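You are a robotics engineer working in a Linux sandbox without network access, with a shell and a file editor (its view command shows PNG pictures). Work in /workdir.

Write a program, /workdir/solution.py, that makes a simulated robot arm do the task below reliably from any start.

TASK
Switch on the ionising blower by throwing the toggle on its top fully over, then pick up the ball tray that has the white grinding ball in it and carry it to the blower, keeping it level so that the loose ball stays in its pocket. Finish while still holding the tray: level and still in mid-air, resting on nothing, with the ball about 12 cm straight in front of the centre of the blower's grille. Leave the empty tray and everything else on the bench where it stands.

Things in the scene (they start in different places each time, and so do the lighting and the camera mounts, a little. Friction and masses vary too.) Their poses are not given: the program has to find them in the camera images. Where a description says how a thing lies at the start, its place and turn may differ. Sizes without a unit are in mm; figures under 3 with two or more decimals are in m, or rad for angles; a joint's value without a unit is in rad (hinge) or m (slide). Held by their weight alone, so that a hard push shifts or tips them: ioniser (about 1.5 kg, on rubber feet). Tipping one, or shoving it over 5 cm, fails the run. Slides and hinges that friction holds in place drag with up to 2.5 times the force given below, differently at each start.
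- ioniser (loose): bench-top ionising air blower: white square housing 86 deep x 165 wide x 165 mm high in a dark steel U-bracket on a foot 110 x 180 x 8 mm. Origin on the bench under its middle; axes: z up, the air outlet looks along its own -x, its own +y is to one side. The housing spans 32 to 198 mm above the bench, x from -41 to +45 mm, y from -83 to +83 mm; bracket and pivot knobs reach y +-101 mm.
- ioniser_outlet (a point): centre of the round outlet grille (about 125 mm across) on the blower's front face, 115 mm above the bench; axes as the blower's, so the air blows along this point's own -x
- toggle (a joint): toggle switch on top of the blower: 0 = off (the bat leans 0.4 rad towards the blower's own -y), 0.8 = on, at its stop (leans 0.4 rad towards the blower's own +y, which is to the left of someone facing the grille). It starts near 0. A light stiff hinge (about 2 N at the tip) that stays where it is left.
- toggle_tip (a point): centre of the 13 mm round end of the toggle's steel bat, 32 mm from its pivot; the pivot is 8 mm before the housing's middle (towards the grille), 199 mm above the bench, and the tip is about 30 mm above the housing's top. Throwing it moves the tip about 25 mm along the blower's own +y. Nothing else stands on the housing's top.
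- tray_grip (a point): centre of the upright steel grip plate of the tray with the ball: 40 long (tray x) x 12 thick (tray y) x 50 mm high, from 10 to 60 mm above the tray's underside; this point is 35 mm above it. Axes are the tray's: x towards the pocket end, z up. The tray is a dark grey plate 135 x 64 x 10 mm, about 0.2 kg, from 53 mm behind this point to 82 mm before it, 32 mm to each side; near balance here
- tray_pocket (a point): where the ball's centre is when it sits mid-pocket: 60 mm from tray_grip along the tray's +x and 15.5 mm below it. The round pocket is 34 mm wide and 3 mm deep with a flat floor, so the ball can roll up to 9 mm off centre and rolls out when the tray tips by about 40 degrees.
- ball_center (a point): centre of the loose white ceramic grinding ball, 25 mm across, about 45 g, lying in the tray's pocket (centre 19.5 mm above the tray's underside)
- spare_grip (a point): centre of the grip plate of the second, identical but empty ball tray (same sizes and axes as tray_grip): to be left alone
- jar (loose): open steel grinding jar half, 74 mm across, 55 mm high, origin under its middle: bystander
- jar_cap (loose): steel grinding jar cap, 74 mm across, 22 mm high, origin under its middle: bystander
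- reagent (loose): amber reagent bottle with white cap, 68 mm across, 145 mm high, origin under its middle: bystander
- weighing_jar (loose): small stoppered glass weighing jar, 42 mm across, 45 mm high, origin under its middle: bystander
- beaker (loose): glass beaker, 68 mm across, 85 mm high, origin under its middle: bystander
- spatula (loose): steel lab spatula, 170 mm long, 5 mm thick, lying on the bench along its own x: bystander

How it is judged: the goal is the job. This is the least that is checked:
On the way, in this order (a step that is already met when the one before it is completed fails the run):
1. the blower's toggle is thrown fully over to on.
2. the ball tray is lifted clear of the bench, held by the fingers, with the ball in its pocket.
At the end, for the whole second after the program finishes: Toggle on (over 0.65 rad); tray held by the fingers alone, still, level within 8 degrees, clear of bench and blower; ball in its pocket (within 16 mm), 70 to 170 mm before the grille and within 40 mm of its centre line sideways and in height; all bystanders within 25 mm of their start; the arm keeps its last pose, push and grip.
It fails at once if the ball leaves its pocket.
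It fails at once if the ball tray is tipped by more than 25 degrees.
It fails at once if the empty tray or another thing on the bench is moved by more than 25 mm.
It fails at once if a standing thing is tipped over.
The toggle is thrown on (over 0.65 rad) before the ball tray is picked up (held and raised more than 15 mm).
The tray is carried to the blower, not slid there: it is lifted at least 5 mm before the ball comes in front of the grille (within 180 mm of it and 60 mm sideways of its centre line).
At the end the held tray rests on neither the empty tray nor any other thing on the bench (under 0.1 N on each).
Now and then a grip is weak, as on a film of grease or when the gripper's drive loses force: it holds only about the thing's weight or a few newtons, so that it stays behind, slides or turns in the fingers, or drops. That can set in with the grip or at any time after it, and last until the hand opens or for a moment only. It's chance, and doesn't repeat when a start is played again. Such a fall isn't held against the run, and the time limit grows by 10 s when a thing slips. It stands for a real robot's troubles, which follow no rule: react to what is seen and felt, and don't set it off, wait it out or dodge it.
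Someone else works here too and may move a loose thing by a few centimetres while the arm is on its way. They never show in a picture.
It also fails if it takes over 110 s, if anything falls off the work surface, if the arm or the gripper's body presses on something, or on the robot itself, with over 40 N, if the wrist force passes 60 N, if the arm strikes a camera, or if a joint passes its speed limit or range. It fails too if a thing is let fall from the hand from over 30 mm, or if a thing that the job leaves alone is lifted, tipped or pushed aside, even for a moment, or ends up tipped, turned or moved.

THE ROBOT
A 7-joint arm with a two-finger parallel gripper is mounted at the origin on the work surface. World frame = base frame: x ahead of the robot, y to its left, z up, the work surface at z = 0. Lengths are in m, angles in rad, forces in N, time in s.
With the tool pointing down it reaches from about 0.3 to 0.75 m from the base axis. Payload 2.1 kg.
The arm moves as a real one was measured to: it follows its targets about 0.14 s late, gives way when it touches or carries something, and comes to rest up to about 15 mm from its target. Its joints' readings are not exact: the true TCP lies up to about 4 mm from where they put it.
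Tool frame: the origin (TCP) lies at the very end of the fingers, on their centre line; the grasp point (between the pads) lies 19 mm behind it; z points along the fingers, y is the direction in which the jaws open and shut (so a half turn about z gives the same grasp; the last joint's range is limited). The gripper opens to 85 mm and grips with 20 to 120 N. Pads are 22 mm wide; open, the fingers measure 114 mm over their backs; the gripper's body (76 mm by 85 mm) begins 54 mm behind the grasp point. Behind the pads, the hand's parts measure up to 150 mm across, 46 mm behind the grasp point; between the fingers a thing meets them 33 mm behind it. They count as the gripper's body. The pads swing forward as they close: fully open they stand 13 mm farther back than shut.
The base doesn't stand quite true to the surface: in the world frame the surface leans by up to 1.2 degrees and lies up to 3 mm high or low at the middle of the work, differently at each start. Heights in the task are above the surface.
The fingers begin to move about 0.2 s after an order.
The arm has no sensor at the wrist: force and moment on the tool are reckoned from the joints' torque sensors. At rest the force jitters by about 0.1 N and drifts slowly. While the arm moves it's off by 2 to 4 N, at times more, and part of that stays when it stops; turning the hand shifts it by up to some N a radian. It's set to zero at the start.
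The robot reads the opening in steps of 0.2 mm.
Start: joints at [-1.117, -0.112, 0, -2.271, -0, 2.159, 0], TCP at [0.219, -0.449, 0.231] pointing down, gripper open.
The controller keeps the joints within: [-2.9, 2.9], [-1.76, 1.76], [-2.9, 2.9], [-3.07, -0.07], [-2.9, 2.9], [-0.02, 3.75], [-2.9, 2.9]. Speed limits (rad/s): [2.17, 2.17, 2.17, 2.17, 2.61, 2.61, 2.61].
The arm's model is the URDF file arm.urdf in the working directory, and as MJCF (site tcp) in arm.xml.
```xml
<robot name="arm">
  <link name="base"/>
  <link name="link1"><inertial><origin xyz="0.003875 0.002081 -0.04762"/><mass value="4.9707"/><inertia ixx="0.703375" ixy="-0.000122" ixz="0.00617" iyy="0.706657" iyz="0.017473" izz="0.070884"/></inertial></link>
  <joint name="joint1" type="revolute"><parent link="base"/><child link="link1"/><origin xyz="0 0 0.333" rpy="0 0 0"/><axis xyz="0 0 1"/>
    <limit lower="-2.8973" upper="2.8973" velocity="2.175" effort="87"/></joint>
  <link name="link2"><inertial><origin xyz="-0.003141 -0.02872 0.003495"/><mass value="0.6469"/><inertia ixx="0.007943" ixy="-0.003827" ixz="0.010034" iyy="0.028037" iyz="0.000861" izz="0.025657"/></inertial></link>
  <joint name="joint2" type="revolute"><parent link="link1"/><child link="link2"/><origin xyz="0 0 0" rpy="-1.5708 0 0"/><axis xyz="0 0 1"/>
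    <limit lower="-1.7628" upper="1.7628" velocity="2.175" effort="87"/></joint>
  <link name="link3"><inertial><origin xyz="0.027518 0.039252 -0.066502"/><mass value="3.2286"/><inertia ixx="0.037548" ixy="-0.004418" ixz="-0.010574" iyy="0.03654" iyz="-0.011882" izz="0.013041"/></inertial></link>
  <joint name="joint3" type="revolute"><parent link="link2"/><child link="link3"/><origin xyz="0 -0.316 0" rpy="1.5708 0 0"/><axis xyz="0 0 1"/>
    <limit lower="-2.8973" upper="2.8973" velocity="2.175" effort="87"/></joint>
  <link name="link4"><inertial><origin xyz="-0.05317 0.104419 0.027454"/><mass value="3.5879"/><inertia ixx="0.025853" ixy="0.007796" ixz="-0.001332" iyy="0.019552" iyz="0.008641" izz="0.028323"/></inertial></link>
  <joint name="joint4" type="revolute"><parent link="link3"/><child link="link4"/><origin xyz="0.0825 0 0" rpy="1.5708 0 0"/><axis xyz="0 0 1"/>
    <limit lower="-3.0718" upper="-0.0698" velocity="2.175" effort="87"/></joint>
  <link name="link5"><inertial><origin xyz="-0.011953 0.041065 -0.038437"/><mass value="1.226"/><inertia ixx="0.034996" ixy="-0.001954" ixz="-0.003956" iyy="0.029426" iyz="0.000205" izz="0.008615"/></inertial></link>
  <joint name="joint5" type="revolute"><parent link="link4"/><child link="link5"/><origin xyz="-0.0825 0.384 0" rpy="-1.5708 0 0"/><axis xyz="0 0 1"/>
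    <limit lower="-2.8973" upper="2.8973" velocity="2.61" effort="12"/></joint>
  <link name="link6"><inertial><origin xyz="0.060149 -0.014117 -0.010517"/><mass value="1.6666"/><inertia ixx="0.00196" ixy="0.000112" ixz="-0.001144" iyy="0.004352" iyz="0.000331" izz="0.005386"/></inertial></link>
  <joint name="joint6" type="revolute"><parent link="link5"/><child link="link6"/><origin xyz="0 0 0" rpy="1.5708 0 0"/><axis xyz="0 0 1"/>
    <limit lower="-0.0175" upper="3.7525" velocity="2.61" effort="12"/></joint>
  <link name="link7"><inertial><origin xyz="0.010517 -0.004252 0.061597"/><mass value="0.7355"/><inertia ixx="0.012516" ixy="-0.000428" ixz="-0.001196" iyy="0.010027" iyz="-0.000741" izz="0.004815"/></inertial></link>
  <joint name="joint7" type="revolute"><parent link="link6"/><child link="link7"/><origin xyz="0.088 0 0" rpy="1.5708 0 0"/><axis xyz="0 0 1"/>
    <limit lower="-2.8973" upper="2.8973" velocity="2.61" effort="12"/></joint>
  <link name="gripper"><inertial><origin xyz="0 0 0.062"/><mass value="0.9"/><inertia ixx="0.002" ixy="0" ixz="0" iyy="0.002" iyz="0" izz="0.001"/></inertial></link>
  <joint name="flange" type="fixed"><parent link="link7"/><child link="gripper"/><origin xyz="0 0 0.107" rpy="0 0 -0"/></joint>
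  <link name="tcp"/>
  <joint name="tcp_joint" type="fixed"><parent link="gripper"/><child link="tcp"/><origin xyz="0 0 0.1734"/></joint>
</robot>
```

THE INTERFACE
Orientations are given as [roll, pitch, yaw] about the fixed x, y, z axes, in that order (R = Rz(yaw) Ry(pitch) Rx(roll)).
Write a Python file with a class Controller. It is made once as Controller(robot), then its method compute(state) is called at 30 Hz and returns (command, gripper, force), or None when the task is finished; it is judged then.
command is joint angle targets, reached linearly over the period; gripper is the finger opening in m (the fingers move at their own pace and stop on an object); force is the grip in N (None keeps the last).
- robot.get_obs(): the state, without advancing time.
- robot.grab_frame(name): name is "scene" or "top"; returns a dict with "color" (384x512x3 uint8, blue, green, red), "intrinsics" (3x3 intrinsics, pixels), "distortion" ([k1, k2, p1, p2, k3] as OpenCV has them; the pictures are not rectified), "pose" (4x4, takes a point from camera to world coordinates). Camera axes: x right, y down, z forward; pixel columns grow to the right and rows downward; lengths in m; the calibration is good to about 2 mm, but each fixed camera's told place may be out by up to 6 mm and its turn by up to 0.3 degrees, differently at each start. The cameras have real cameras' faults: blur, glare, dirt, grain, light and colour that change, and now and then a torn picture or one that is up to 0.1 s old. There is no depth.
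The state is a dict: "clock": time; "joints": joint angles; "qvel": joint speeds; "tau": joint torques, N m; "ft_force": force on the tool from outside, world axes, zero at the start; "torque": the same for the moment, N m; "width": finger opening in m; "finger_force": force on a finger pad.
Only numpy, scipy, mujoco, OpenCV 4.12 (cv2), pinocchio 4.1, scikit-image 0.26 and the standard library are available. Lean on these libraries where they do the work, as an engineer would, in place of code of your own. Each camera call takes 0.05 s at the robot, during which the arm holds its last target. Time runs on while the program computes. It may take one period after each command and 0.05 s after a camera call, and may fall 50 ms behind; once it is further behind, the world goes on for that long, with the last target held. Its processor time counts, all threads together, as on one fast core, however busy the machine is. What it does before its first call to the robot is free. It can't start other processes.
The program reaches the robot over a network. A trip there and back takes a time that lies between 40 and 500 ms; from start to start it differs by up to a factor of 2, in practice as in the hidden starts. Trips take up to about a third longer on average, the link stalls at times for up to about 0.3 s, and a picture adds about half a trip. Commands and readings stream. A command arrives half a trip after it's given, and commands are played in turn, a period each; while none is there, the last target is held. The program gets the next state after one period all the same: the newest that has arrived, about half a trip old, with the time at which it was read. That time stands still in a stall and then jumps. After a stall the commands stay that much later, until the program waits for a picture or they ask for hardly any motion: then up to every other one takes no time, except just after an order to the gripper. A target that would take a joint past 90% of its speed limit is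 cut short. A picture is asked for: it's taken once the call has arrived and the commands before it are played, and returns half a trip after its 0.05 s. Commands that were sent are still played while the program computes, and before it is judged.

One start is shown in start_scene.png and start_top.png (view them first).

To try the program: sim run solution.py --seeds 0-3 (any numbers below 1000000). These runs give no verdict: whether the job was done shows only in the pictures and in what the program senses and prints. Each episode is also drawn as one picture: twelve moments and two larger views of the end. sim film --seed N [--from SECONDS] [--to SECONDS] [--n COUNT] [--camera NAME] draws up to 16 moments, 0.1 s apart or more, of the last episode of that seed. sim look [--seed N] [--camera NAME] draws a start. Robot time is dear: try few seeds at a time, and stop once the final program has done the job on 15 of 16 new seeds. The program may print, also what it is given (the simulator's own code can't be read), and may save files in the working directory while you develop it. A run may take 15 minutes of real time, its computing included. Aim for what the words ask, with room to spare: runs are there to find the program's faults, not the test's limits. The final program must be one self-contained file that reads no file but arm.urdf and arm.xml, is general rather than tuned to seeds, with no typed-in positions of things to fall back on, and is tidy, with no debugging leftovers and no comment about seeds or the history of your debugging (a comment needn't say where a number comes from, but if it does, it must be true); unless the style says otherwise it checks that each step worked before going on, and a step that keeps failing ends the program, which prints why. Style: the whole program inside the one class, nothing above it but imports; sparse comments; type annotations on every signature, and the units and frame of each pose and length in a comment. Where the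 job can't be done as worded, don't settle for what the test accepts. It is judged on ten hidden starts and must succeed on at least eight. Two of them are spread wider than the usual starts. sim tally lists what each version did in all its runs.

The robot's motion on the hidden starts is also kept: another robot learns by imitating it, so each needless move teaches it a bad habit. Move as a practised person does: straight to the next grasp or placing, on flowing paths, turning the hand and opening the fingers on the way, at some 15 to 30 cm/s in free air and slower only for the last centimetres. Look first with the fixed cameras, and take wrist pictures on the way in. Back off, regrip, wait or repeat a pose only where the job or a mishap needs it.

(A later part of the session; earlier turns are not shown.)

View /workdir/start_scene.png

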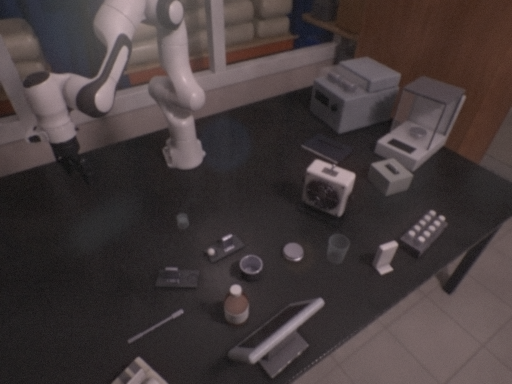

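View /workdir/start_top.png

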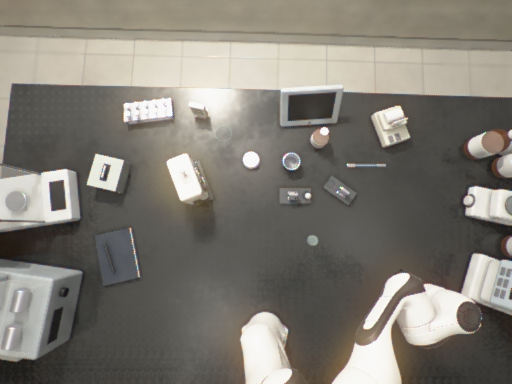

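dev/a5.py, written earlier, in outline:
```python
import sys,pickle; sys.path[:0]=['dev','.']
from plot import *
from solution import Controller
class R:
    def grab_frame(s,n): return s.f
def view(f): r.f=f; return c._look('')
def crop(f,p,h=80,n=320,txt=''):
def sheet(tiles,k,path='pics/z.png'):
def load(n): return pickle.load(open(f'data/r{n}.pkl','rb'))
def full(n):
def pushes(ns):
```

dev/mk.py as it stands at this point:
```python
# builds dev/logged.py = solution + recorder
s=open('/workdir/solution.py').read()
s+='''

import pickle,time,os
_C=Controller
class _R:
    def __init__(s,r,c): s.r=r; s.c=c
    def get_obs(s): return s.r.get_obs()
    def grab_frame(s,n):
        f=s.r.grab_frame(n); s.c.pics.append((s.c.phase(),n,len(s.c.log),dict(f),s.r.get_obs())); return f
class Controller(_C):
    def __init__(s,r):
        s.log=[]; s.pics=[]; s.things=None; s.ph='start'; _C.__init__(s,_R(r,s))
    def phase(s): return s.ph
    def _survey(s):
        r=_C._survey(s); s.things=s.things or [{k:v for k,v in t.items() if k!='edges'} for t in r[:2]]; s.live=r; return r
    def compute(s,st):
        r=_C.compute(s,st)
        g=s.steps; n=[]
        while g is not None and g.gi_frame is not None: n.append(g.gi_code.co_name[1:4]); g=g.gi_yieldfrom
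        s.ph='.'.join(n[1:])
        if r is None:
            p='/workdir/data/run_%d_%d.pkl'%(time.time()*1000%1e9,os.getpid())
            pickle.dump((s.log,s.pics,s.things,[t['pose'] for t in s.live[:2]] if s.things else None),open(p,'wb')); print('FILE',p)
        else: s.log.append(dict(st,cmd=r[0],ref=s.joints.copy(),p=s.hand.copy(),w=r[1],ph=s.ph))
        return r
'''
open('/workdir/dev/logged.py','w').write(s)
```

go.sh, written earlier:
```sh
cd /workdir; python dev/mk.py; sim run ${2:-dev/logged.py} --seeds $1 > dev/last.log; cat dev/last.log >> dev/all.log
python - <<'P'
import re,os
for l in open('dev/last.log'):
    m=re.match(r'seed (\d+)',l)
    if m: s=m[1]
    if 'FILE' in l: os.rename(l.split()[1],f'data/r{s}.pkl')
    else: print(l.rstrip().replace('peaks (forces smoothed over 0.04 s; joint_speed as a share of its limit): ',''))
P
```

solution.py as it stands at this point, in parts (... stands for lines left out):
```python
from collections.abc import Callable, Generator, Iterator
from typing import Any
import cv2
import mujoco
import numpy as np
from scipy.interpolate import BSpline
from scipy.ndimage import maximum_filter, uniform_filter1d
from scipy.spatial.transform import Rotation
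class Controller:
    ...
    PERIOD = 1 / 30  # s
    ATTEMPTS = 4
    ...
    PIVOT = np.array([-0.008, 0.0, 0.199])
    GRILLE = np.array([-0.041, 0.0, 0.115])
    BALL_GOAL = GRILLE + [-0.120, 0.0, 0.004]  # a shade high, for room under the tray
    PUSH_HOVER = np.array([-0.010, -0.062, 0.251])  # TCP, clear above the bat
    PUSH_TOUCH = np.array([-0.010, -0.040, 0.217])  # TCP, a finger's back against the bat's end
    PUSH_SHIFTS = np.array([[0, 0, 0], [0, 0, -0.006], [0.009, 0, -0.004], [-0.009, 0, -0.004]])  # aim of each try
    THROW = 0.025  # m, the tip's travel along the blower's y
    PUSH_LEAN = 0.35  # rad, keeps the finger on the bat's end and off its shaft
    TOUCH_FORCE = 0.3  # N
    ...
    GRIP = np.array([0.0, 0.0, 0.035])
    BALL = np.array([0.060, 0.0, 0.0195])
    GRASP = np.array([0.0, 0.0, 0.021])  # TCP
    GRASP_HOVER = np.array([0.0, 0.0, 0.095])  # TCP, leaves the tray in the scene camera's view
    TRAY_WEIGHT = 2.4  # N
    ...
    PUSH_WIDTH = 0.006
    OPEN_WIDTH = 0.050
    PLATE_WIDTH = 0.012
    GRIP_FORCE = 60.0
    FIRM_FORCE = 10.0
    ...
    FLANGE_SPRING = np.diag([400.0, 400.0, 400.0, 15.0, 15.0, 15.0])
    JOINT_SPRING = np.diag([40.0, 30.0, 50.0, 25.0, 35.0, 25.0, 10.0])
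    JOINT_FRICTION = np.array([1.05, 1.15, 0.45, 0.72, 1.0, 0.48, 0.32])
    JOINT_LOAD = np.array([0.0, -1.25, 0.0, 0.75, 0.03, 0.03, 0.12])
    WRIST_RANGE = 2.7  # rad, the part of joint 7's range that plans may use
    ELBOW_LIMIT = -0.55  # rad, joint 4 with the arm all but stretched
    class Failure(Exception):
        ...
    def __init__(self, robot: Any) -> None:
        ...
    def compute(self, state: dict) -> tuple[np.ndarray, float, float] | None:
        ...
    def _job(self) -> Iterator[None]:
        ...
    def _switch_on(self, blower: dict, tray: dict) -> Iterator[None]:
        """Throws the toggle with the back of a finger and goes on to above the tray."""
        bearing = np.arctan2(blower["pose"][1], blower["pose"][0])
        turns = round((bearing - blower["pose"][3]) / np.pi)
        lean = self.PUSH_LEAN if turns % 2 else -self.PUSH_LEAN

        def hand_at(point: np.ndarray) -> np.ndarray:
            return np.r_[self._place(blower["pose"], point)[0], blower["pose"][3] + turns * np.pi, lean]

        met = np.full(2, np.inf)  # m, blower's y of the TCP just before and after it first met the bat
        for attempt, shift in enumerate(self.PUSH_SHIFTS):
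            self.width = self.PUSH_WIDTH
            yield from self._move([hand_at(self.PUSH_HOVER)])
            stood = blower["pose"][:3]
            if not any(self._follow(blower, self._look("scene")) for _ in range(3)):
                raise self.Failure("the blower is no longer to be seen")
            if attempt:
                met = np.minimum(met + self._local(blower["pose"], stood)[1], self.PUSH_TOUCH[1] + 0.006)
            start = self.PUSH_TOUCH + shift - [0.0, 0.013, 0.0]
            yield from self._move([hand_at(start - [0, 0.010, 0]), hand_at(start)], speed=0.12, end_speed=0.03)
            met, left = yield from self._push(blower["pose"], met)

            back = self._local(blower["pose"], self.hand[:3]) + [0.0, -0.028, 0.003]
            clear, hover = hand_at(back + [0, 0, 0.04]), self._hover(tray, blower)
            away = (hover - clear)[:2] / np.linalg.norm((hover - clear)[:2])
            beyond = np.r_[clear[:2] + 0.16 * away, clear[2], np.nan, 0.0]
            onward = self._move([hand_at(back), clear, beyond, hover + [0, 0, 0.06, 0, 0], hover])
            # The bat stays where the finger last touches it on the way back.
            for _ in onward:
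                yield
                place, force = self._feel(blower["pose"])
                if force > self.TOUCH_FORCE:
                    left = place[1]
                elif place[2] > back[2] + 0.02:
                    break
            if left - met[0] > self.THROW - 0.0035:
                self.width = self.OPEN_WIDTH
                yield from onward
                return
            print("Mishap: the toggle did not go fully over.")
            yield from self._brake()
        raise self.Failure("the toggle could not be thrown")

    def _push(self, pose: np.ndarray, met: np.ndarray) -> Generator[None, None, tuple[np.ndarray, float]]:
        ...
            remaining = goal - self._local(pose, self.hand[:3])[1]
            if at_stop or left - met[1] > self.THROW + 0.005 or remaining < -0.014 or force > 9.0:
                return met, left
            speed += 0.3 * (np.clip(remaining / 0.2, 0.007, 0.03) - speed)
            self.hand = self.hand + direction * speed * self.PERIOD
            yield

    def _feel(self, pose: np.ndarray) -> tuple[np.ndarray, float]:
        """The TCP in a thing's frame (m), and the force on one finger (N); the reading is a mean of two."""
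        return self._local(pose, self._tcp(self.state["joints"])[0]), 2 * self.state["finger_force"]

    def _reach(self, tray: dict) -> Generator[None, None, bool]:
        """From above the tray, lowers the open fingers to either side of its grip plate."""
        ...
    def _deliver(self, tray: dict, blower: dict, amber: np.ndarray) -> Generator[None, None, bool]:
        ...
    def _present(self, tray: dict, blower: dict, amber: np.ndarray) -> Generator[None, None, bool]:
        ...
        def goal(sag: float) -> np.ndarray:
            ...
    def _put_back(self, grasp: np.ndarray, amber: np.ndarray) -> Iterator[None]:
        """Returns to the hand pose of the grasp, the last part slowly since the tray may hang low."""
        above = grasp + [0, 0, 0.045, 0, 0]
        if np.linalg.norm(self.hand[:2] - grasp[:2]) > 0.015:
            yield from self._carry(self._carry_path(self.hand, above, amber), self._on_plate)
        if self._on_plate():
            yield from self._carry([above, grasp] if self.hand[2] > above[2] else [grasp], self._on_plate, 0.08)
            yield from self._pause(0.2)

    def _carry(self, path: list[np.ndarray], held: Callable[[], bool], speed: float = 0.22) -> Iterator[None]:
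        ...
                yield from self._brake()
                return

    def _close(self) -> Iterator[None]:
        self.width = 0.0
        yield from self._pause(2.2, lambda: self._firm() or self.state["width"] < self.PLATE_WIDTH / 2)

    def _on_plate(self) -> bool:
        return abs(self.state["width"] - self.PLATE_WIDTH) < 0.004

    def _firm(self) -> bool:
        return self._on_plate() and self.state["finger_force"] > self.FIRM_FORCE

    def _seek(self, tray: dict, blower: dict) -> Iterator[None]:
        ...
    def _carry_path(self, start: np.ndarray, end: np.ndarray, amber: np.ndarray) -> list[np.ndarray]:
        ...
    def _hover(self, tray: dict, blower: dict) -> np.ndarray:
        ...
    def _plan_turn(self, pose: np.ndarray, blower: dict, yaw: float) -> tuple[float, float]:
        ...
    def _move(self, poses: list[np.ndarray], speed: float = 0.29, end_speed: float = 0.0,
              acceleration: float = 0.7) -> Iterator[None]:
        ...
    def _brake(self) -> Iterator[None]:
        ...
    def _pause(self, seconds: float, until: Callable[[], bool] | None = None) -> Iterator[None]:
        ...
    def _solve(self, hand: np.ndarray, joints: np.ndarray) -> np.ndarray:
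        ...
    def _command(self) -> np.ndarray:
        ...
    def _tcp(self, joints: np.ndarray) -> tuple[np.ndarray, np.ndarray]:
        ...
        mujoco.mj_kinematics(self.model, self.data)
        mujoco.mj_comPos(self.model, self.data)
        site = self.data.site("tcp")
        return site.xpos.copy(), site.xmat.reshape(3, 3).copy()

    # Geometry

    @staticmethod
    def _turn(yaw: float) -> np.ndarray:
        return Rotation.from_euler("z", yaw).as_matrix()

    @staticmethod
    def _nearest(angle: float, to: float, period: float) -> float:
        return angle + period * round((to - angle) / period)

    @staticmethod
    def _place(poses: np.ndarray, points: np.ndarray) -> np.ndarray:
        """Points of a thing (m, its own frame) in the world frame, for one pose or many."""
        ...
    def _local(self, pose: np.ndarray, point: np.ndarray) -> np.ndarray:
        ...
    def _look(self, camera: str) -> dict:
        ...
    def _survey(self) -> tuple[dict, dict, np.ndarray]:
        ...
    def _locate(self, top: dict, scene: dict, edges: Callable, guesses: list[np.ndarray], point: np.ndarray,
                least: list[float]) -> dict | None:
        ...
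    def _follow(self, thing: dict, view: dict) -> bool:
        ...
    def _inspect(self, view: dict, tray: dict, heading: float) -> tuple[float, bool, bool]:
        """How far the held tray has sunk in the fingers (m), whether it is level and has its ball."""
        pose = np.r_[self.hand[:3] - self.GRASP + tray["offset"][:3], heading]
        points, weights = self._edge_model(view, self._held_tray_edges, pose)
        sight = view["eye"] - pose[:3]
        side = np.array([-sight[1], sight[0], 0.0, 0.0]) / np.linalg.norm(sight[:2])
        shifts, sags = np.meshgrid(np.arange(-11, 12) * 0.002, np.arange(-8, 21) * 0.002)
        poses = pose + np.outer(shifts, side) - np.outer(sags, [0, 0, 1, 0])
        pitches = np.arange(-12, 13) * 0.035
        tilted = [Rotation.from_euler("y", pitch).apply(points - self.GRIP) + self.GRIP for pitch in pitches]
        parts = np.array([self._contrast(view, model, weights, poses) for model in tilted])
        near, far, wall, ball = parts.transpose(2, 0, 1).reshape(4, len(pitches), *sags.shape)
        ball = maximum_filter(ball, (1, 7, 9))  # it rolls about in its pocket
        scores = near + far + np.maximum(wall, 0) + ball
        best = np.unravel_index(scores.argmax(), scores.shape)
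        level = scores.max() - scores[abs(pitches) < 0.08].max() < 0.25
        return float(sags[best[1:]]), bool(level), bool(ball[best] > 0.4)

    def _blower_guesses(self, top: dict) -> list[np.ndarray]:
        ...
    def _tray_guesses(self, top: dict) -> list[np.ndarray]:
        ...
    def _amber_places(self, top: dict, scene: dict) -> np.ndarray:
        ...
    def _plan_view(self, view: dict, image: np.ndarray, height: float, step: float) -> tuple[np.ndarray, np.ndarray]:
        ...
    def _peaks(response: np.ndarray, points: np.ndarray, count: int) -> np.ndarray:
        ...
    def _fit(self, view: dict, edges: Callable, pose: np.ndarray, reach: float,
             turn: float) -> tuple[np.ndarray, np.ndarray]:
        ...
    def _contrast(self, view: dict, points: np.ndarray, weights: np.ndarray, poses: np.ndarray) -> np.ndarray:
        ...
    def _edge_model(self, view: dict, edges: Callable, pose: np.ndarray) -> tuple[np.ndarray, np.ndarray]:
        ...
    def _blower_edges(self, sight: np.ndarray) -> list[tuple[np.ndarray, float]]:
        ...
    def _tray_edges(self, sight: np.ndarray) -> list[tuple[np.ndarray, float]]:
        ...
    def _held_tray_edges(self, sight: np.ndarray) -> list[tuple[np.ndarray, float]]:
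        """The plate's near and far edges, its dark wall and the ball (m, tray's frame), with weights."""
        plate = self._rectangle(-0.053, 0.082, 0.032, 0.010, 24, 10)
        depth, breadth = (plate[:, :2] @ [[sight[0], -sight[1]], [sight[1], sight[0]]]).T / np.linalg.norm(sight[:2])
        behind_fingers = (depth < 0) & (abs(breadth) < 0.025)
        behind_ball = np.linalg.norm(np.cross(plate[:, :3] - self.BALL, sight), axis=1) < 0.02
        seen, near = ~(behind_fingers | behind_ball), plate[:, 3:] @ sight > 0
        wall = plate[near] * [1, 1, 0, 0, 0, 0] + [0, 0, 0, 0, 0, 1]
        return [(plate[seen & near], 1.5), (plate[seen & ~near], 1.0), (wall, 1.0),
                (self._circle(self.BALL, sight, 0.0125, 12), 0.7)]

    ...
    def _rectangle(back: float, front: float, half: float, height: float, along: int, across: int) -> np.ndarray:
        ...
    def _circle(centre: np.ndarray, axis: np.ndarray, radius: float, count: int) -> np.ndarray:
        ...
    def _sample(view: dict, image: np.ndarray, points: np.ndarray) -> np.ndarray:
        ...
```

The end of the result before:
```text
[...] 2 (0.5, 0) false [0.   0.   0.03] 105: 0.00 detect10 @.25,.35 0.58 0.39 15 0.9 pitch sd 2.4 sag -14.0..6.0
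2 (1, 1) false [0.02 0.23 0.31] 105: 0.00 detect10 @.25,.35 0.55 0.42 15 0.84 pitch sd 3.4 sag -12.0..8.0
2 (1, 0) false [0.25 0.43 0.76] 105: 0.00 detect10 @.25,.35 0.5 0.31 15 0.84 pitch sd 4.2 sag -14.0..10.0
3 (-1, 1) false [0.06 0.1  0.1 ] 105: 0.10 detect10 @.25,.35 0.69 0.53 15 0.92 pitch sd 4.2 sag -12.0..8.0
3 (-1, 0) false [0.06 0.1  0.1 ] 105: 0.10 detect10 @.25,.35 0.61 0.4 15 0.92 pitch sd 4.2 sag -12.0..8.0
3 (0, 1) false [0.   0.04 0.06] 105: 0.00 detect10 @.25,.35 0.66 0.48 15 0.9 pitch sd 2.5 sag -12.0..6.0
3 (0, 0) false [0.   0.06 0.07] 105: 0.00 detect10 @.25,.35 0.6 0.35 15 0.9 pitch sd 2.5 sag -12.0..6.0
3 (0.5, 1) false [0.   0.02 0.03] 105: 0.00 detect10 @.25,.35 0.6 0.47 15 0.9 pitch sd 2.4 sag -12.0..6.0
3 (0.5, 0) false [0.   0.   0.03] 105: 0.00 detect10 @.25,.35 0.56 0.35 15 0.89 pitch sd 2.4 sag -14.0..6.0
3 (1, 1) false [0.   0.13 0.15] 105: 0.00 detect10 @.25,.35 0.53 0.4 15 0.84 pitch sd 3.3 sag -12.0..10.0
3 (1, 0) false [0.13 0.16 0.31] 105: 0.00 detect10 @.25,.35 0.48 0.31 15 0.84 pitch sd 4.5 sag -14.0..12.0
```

```bash
cd /workdir; python - <<'E'
s=open('solution.py').read()
def cut(a,b,new):
    global s
    i=s.index(a); j=s.index(b,i); s=s[:i]+new+s[j:]
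cut("        near, far, wall, ball =","        best = np.unravel",'''        *rims, wall, ball = parts.transpose(2, 0, 1).reshape(-1, len(pitches), *sags.shape)
        ball = maximum_filter(ball, (1, 7, 9))  # it rolls about in its pocket
        # A stretch of rim in the hand's shadow may be darker than the bench.
        scores = sum(np.maximum(rim, -0.5 * rim) for rim in rims) + np.maximum(wall, 0) + ball
''')
s=s.replace("scores[abs(pitches) < 0.08].max() < 0.25","scores[abs(pitches) < 0.08].max() < 0.2")
s=s.replace("The plate's near and far edges, its dark wall and the ball (m, tray's frame), with weights.","Stretches of the plate's rim, its dark wall and the ball (m, tray's frame), with their weights.")
cut("        seen, near = ~","    @staticmethod\n    def _rectangle",'''        cuts = [12, 24, 36, 48, 58]
        rims = [rim[~hidden] for rim, hidden in zip(np.split(plate, cuts), np.split(behind_fingers | behind_ball, cuts))]
        wall = plate[plate[:, 3:] @ sight > 0] * [1, 1, 0, 0, 0, 0] + [0, 0, 0, 0, 0, 1]
        ball = self._circle(self.BALL, sight, 0.0125, 12)
        return [(rim, 0.045 * len(rim)) for rim in rims if len(rim)] + [(wall, 1.0), (ball, 0.7)]

''')
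s=s.replace('''        cuts = [12, 24, 36, 48, 58]
        rims = [rim[~hidden] for rim, hidden in zip(np.split(plate, cuts), np.split(behind_fingers | behind_ball, cuts))]
''','''        seen = ~(behind_fingers | behind_ball)
        rims = [plate[rows[seen[rows]]] for rows in np.split(np.arange(len(plate)), [12, 24, 36, 48, 58])]
''')
open('solution.py','w').write(s)
E
awk 'length>120' solution.py; python -c "
import sys; sys.path.insert(0,'dev')
from a5 import *
for n in list(range(0,26))+[27,28,29,30,105]:
    L,pics,th,fin=load(n); ig=[k for k,l in enumerate(L) if l['w']==0][0]; c.hand=L[-1]['p']
    print(n,c._inspect(view(pics[-1][3]),th[1],fin[1][3]+c.hand[3]-L[ig]['p'][3]),end=' ')
"; echo; sim run solution.py --seeds 200-207 --film | sed 's/peaks (.*): //'
```

```text
0 (-0.004, True, True) 1 (0.0, True, True) 2 (-0.004, True, True) 3 (-0.002, True, True) 4 (-0.012, True, True) 5 (-0.004, True, True) 6 (-0.004, True, True) 7 (0.0, True, True) 8 (0.004, True, True) 9 (-0.008, True, True) 10 (-0.01, True, True) 11 (-0.006, True, True) 12 (0.0, True, True) 13 (-0.004, True, True) 14 (-0.004, True, True) 15 (0.0, True, True) 16 (-0.002, True, True) 17 (-0.008, True, True) 18 (0.004, True, True) 19 (-0.002, True, True) 20 (0.002, True, True) 21 (-0.012, True, True) 22 (-0.002, True, True) 23 (-0.004, True, True) 24 (0.002, True, True) 25 (-0.004, True, True) 27 (0.006, True, True) 28 (-0.006, True, True) 29 (0.0, True, True) 30 (0.0, True, True) 105 (-0.01, True, True) 
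seed 200: ran (18.66 s, 0.27 s of it while the program computed)
  {'wrist_N': 4.61, 'joint_speed': 0.39}
  printed:
    Done: the toggle is on and the ball is held before the grille.
seed 201: ran (31.08 s, 0.22 s of it while the program computed)
  {'wrist_N': 23.71, 'joint_speed': 0.39}
  printed:
    Mishap: the tray is held badly; putting it back to grip it anew.
    Mishap: the tray slipped out of the fingers.
    Mishap: the tray slipped out of the fingers.
    Done: the toggle is on and the ball is held before the grille.
seed 202: ran (18.28 s, 0.17 s of it while the program computed)
  {'wrist_N': 4.37, 'joint_speed': 0.33}
  printed:
    Done: the toggle is on and the ball is held before the grille.
seed 203: ran (18.78 s, 0.18 s of it while the program computed)
  {'wrist_N': 5.28, 'joint_speed': 0.5}
  printed:
    Done: the toggle is on and the ball is held before the grille.
seed 204: ran (20.57 s, 0.18 s of it while the program computed)
  {'wrist_N': 5.37, 'joint_speed': 0.39}
  printed:
    Done: the toggle is on and the ball is held before the grille.
seed 205: ran (23.3 s, 0.19 s of it while the program computed)
  {'wrist_N': 4.74, 'joint_speed': 0.34}; upsets: ['ioniser was moved 21 mm at 6.2 s']
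  printed:
    Mishap: the toggle did not go fully over.
    Done: the toggle is on and the ball is held before the grille.
seed 206: ran (20.92 s, 0.18 s of it while the program computed)
  {'wrist_N': 5.37, 'joint_speed': 0.39}
  printed:
    Done: the toggle is on and the ball is held before the grille.
seed 207: ran (18.32 s, 0.18 s of it while the program computed)
  {'wrist_N': 4.43, 'joint_speed': 0.35}; upsets: ['ioniser was moved 16 mm at 3.7 s']
  printed:
    Done: the toggle is on and the ball is held before the grille.
seed 200 drawn, picture: /workdir/pics/film_86_200.png
seed 201 drawn, picture: /workdir/pics/film_86_201.png
seed 202 drawn, picture: /workdir/pics/film_86_202.png
seed 203 drawn, picture: /workdir/pics/film_86_203.png
seed 204 drawn, picture: /workdir/pics/film_86_204.png
seed 205 drawn, picture: /workdir/pics/film_86_205.png
seed 206 drawn, picture: /workdir/pics/film_86_206.png
seed 207 drawn, picture: /workdir/pics/film_86_207.png
8 run
```

```bash
cd /workdir; sim film --seed 201 --from 13 --to 28 --n 16; sim film --seed 205 --from 4.5 --to 12 --n 16; sim tally solution.py | tail -5; ls -t pics | head -2; python - <<'E'
import cv2,glob,numpy as np
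for s,(x0,y0) in ((201,(0.25,0.35)),(205,(0.5,0.1))):
    im=cv2.imread(glob.glob(f'pics/part_*_{s}.png')[0]); print(im.shape); H,W=im.shape[0]//4,im.shape[1]//4
    T=[cv2.resize(im[r*H+int(y0*H):r*H+int(y0*H)+H//2,k*W+int(x0*W):k*W+int(x0*W)+W*3//8],(440,440),interpolation=cv2.INTER_CUBIC) for r in range(4) for k in range(4)]
    cv2.imwrite(f'pics/q{s}.png',np.vstack([np.hstack(T[i:i+4]) for i in range(0,16,4)]))
E
```

View /workdir/pics/q201.png

View /workdir/pics/q205.png

```text
picture: /workdir/pics/part_4_201.png
picture: /workdir/pics/part_5_205.png
version 17, dev/t.py: 1 runs, on seeds 29; peak wrist force 13 N, highest fall 2 mm, largest shift of a thing to be left alone 0 mm
version 18, dev/t.py: 1 runs, on seeds 30; peak wrist force 15 N, highest fall 1 mm, largest shift of a thing to be left alone 0 mm
version 19, solution.py: 8 runs, on seeds 100-107; peak wrist force 9 N, highest fall 2 mm, largest shift of a thing to be left alone 0 mm
version 20, dev/logged.py: 1 runs, on seeds 105; peak wrist force 5 N, highest fall 0 mm, largest shift of a thing to be left alone 0 mm
version 21, solution.py as it stands: 8 runs, on seeds 200-207; peak wrist force 24 N, highest fall 0 mm, largest shift of a thing to be left alone 0 mm
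part_5_205.png
part_4_201.png
(900, 1200, 3)
(900, 1200, 3)
```

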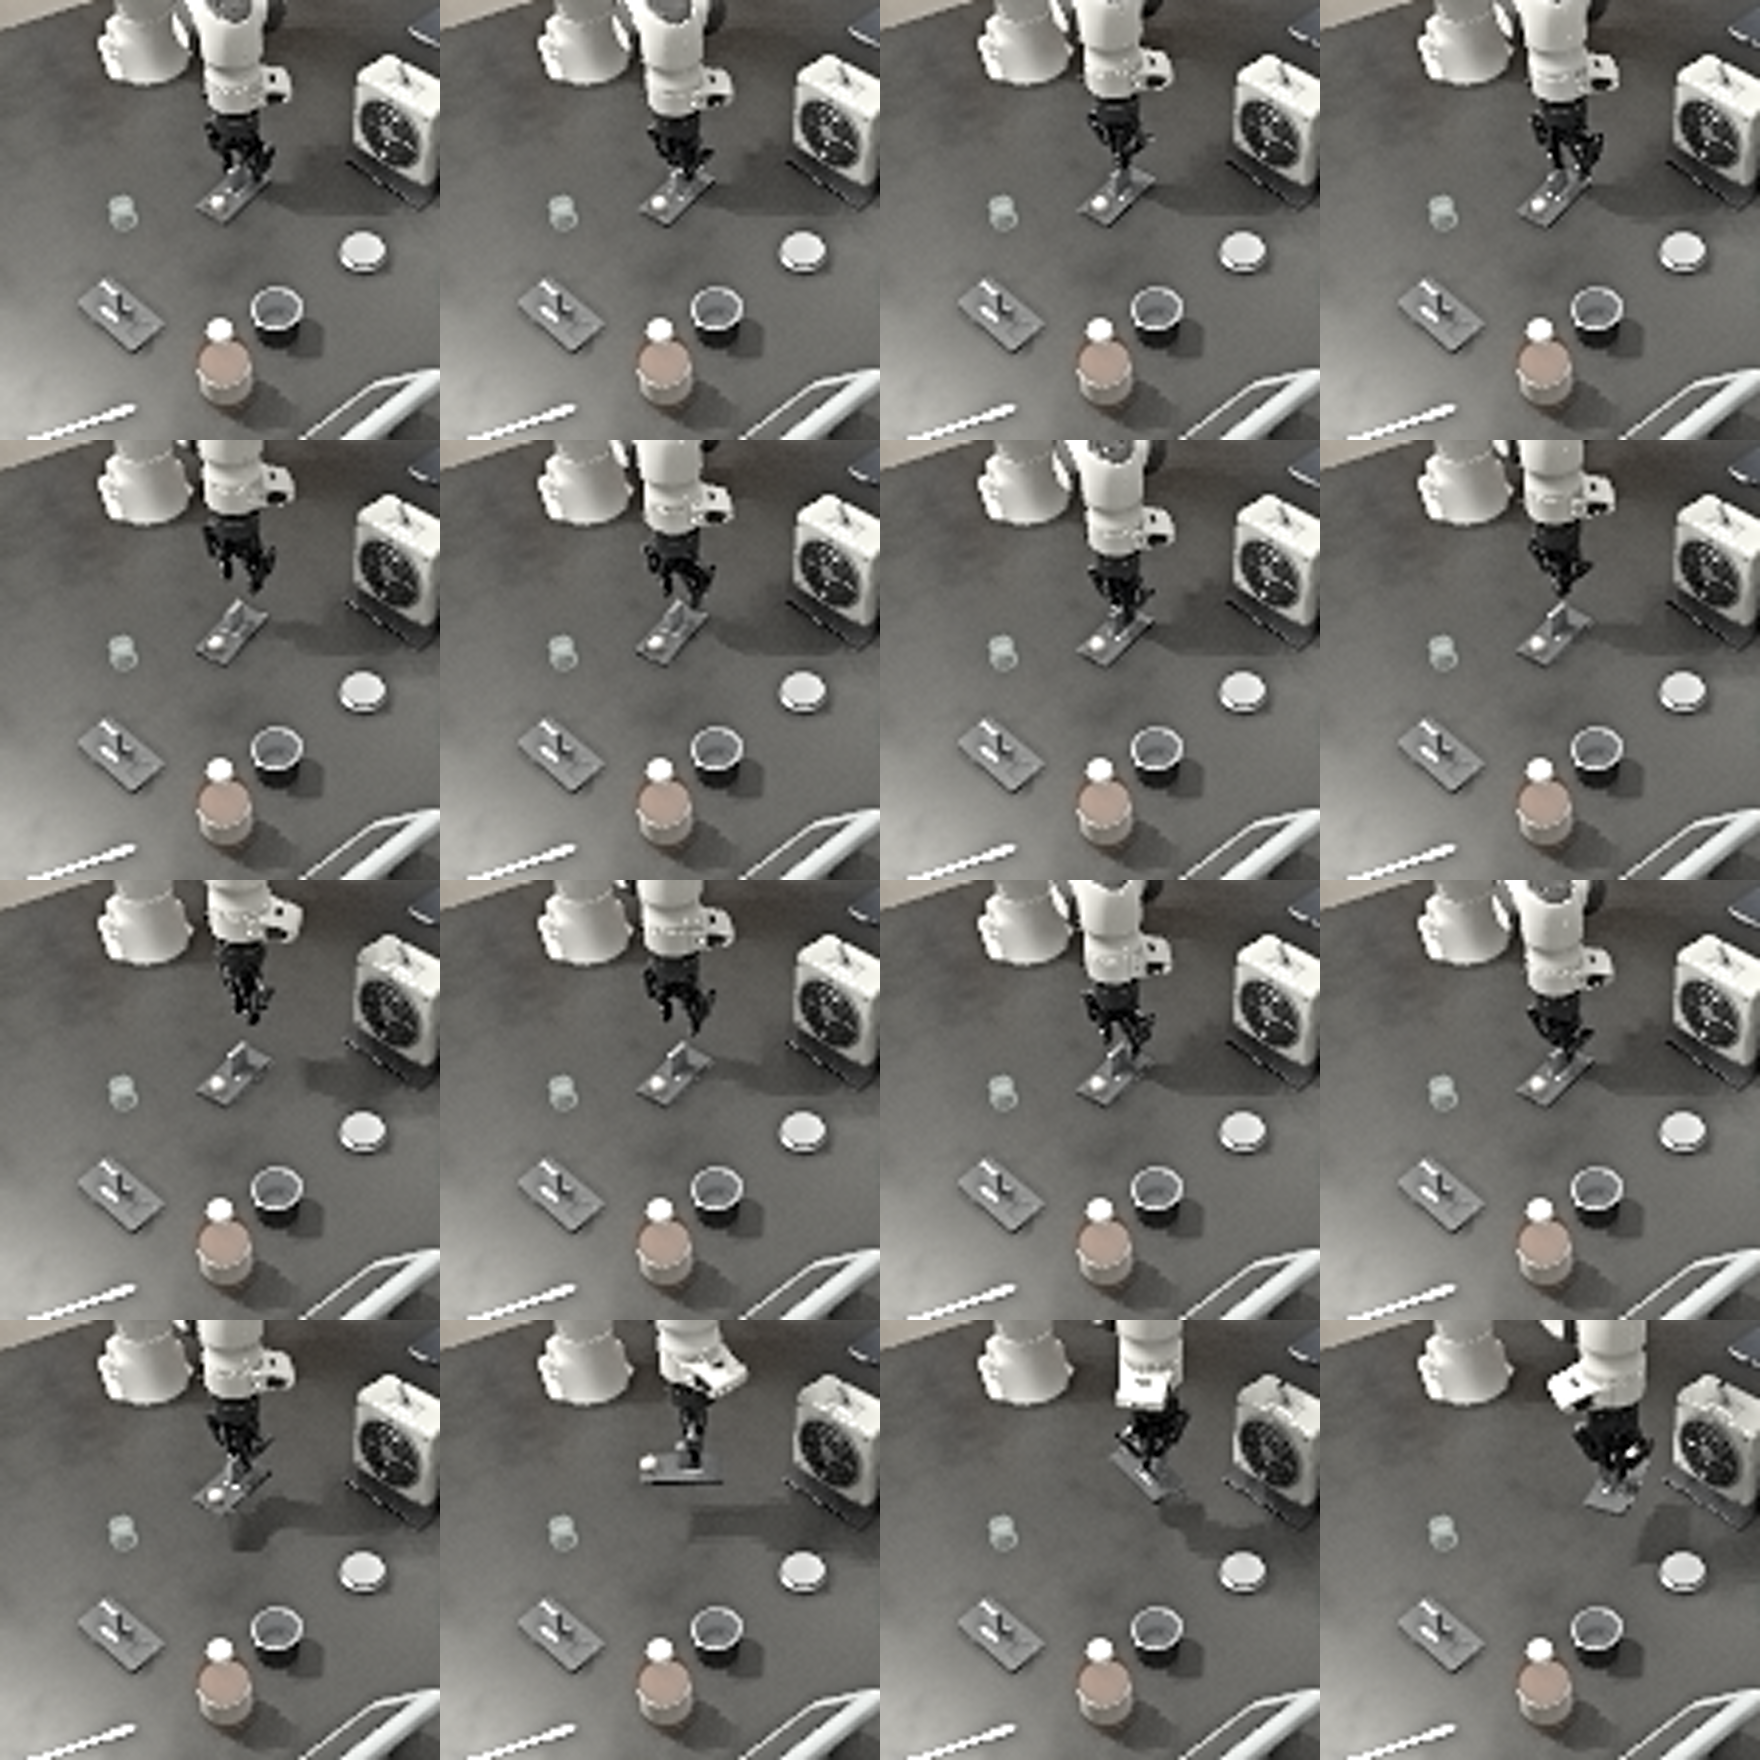

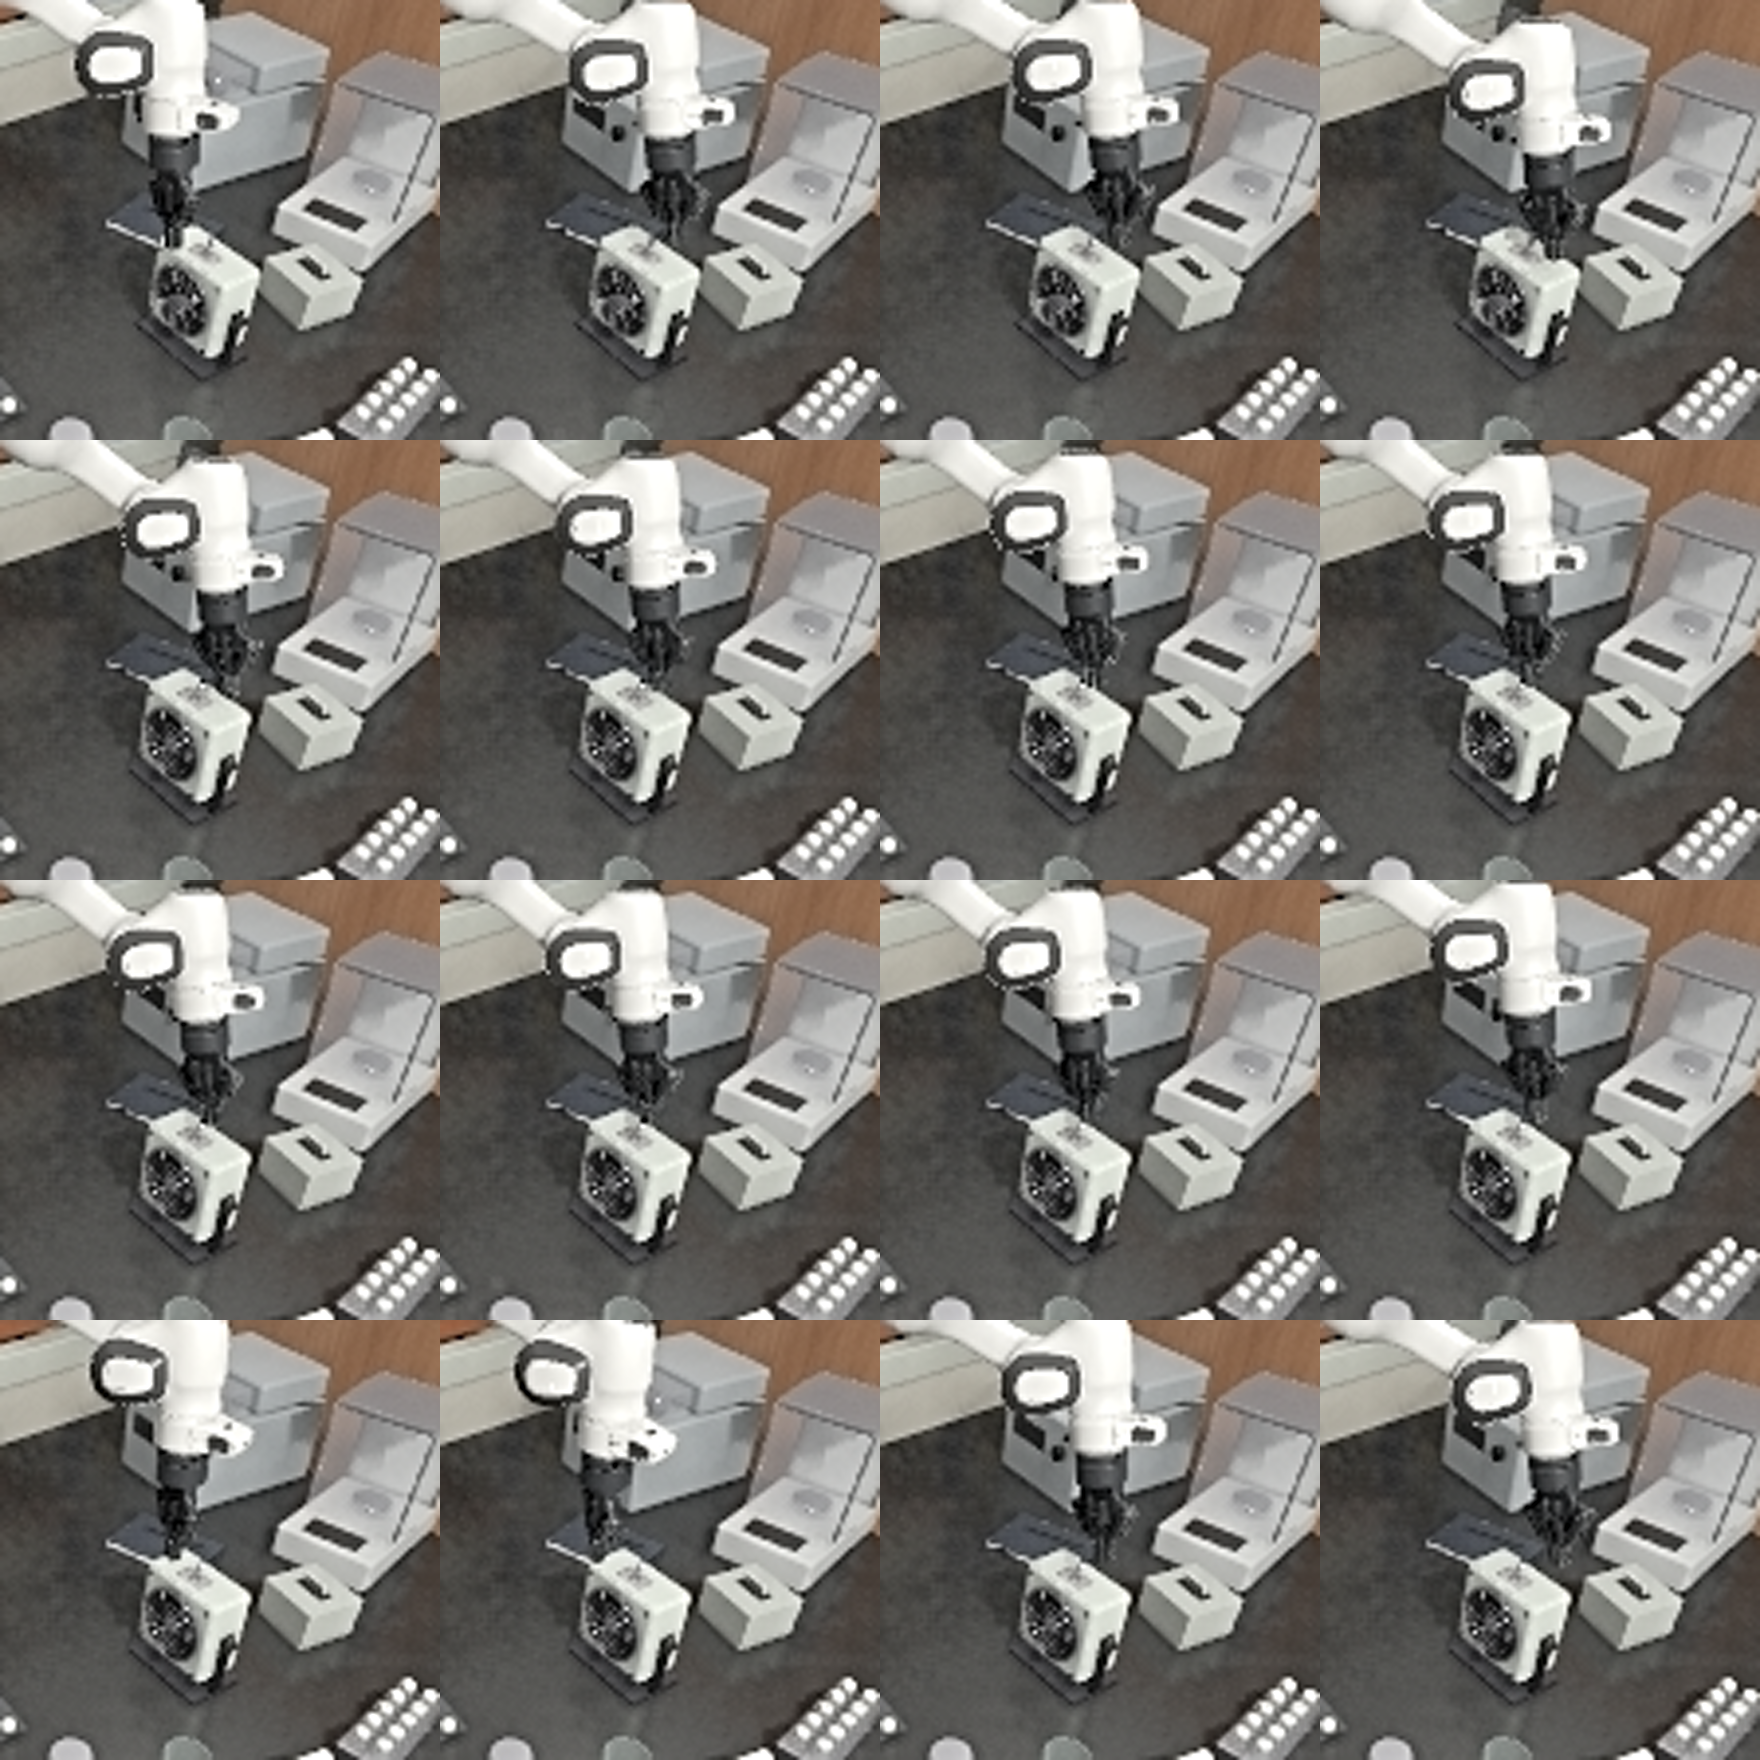

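```bash
cd /workdir; python - <<'E'
s=open('solution.py').read()
def rep(a,b):
    global s
    assert s.count(a)==1,(s.count(a),a); s=s.replace(a,b)
def cut(a,b,new):
    global s
    i=s.index(a); j=s.index(b,i); s=s[:i]+new+s[j:]
rep('''            yield from self._carry(self._carry_path(self.hand, above, amber), self._on_plate)
''','''            yield from self._carry(self._carry_path(self.hand, above, amber), self._on_plate)
        else:
            # The fingers may have slid off the plate's top, which only readings that have caught up can tell.
            yield from self._pause(1.2, self._arrived)
            yield from self._pause(0.15)
''')
rep('''    def _on_plate(self)''','''    def _arrived(self) -> bool:
        return bool(np.linalg.norm(self._tcp(self.state["joints"])[0] - self.hand[:3]) < 0.006)

    def _on_plate(self)''')
rep('''        for attempt, shift in enumerate(self.PUSH_SHIFTS):
            self.width = self.PUSH_WIDTH
            yield from self._move([hand_at(self.PUSH_HOVER)])
''','''        self.width, retreat = self.PUSH_WIDTH, []
        for attempt, shift in enumerate(self.PUSH_SHIFTS):
            yield from self._move([*retreat, hand_at(self.PUSH_HOVER)])
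''')
cut('''            clear, hover = hand_at(back''','''        raise self.Failure("the toggle could not be thrown")''','''            retreat = [hand_at(back), hand_at(back + [0, 0, 0.04])]
            if left - met[0] > self.THROW - 0.005:
                if (yield from self._leave(blower["pose"], retreat, self._hover(tray, blower), left, met[0])):
                    return
                retreat = []
            print("Mishap: the toggle did not go fully over.")
''')
rep('''    def _feel(self''','''    def _leave(self, pose: np.ndarray, retreat: list[np.ndarray], hover: np.ndarray, left: float,
               met: float) -> Generator[None, None, bool]:
        """Goes by the retreat's hand poses to the hover, unless the bat is felt to have stayed short.

        left and met are the TCP's y in the blower's frame (m) at the last touch and before the first.
        """
        clear = retreat[-1]
        away = (hover - clear)[:2] / np.linalg.norm((hover - clear)[:2])
        beyond = np.r_[clear[:2] + 0.16 * away, clear[2], np.nan, 0.0]
        onward = self._move([*retreat, beyond, hover + [0, 0, 0.06, 0, 0], hover])
        # The bat stays where the finger last touches it on the way back.
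        for _ in onward:
            yield
            place, force = self._feel(pose)
            if force > self.TOUCH_FORCE:
                left = place[1]
            elif pose[2] + place[2] > clear[2] - 0.02:
                break
        if left - met < self.THROW - 0.0035:
            yield from self._brake()
            return False
        self.width = self.OPEN_WIDTH
        yield from onward
        return True

    def _feel(self''')
open('solution.py','w').write(s)
E
awk 'length>120' solution.py; python dev/mk.py
cat > dev/inj.txt <<'E'

_L=Controller
class Controller(_L):
    k=0
    def compute(s,st):
        if s.payload>0 or s.k: s.k+=1
        if 10<s.k and not getattr(s,'over',False):
            st=dict(st,finger_force=min(st['finger_force'],3.0)); s.over=s.width>0
        return _L.compute(s,st)
    def _survey(s):
        r=_L._survey(s); s.PUSH_SHIFTS=s.PUSH_SHIFTS+np.array([[0.022,0,0],[0,0,0],[0,0,0],[0,0,0]]); return r
E
cat dev/logged.py dev/inj.txt > dev/t.py; bash dev/go.sh 31 dev/t.py; sim run solution.py --seeds 300-307 --film | sed 's/peaks (.*): //' | grep -v drawn
```

```text
seed 31: ran (25.88 s, 0.6 s of it while the program computed)
  {'wrist_N': 6.32, 'joint_speed': 0.39}; upsets: ['ioniser was moved 18 mm at 5.7 s']
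  printed:
    Mishap: the tray is held badly; putting it back to grip it anew.
    Done: the toggle is on and the ball is held before the grille.
seed 31 drawn, picture: /workdir/pics/film_87_31.png
1 run
seed 300: ran (21.37 s, 0.22 s of it while the program computed)
  {'wrist_N': 5.4, 'joint_speed': 0.34}; upsets: ['ioniser was moved 15 mm at 5.8 s']
  printed:
    Done: the toggle is on and the ball is held before the grille.
seed 301: ran (21.29 s, 0.25 s of it while the program computed)
  {'wrist_N': 7.18, 'joint_speed': 0.35}; upsets: ['ioniser was moved 23 mm at 6.0 s']
  printed:
    Done: the toggle is on and the ball is held before the grille.
seed 302: ran (18.17 s, 0.23 s of it while the program computed)
  {'wrist_N': 5.35, 'joint_speed': 0.33}; upsets: ['ioniser was moved 35 mm at 4.4 s']
  printed:
    Done: the toggle is on and the ball is held before the grille.
seed 303: ran (18.96 s, 0.21 s of it while the program computed)
  {'wrist_N': 5.25, 'joint_speed': 0.39}
  printed:
    Done: the toggle is on and the ball is held before the grille.
seed 304: ran (19.76 s, 0.17 s of it while the program computed)
  {'wrist_N': 4.62, 'joint_speed': 0.4}
  printed:
    Done: the toggle is on and the ball is held before the grille.
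seed 305: ran (19.57 s, 0.2 s of it while the program computed)
  {'wrist_N': 4.34, 'joint_speed': 0.31}; upsets: ['ioniser was moved 32 mm at 3.8 s']
  printed:
    Done: the toggle is on and the ball is held before the grille.
seed 306: ran (21.02 s, 0.18 s of it while the program computed)
  {'wrist_N': 5.34, 'joint_speed': 0.32}; upsets: ['ioniser was moved 31 mm at 4.1 s']
  printed:
    Done: the toggle is on and the ball is held before the grille.
seed 307: ran (20.2 s, 0.16 s of it while the program computed)
  {'wrist_N': 8.9, 'joint_speed': 0.39}
  printed:
    Done: the toggle is on and the ball is held before the grille.
8 run
```

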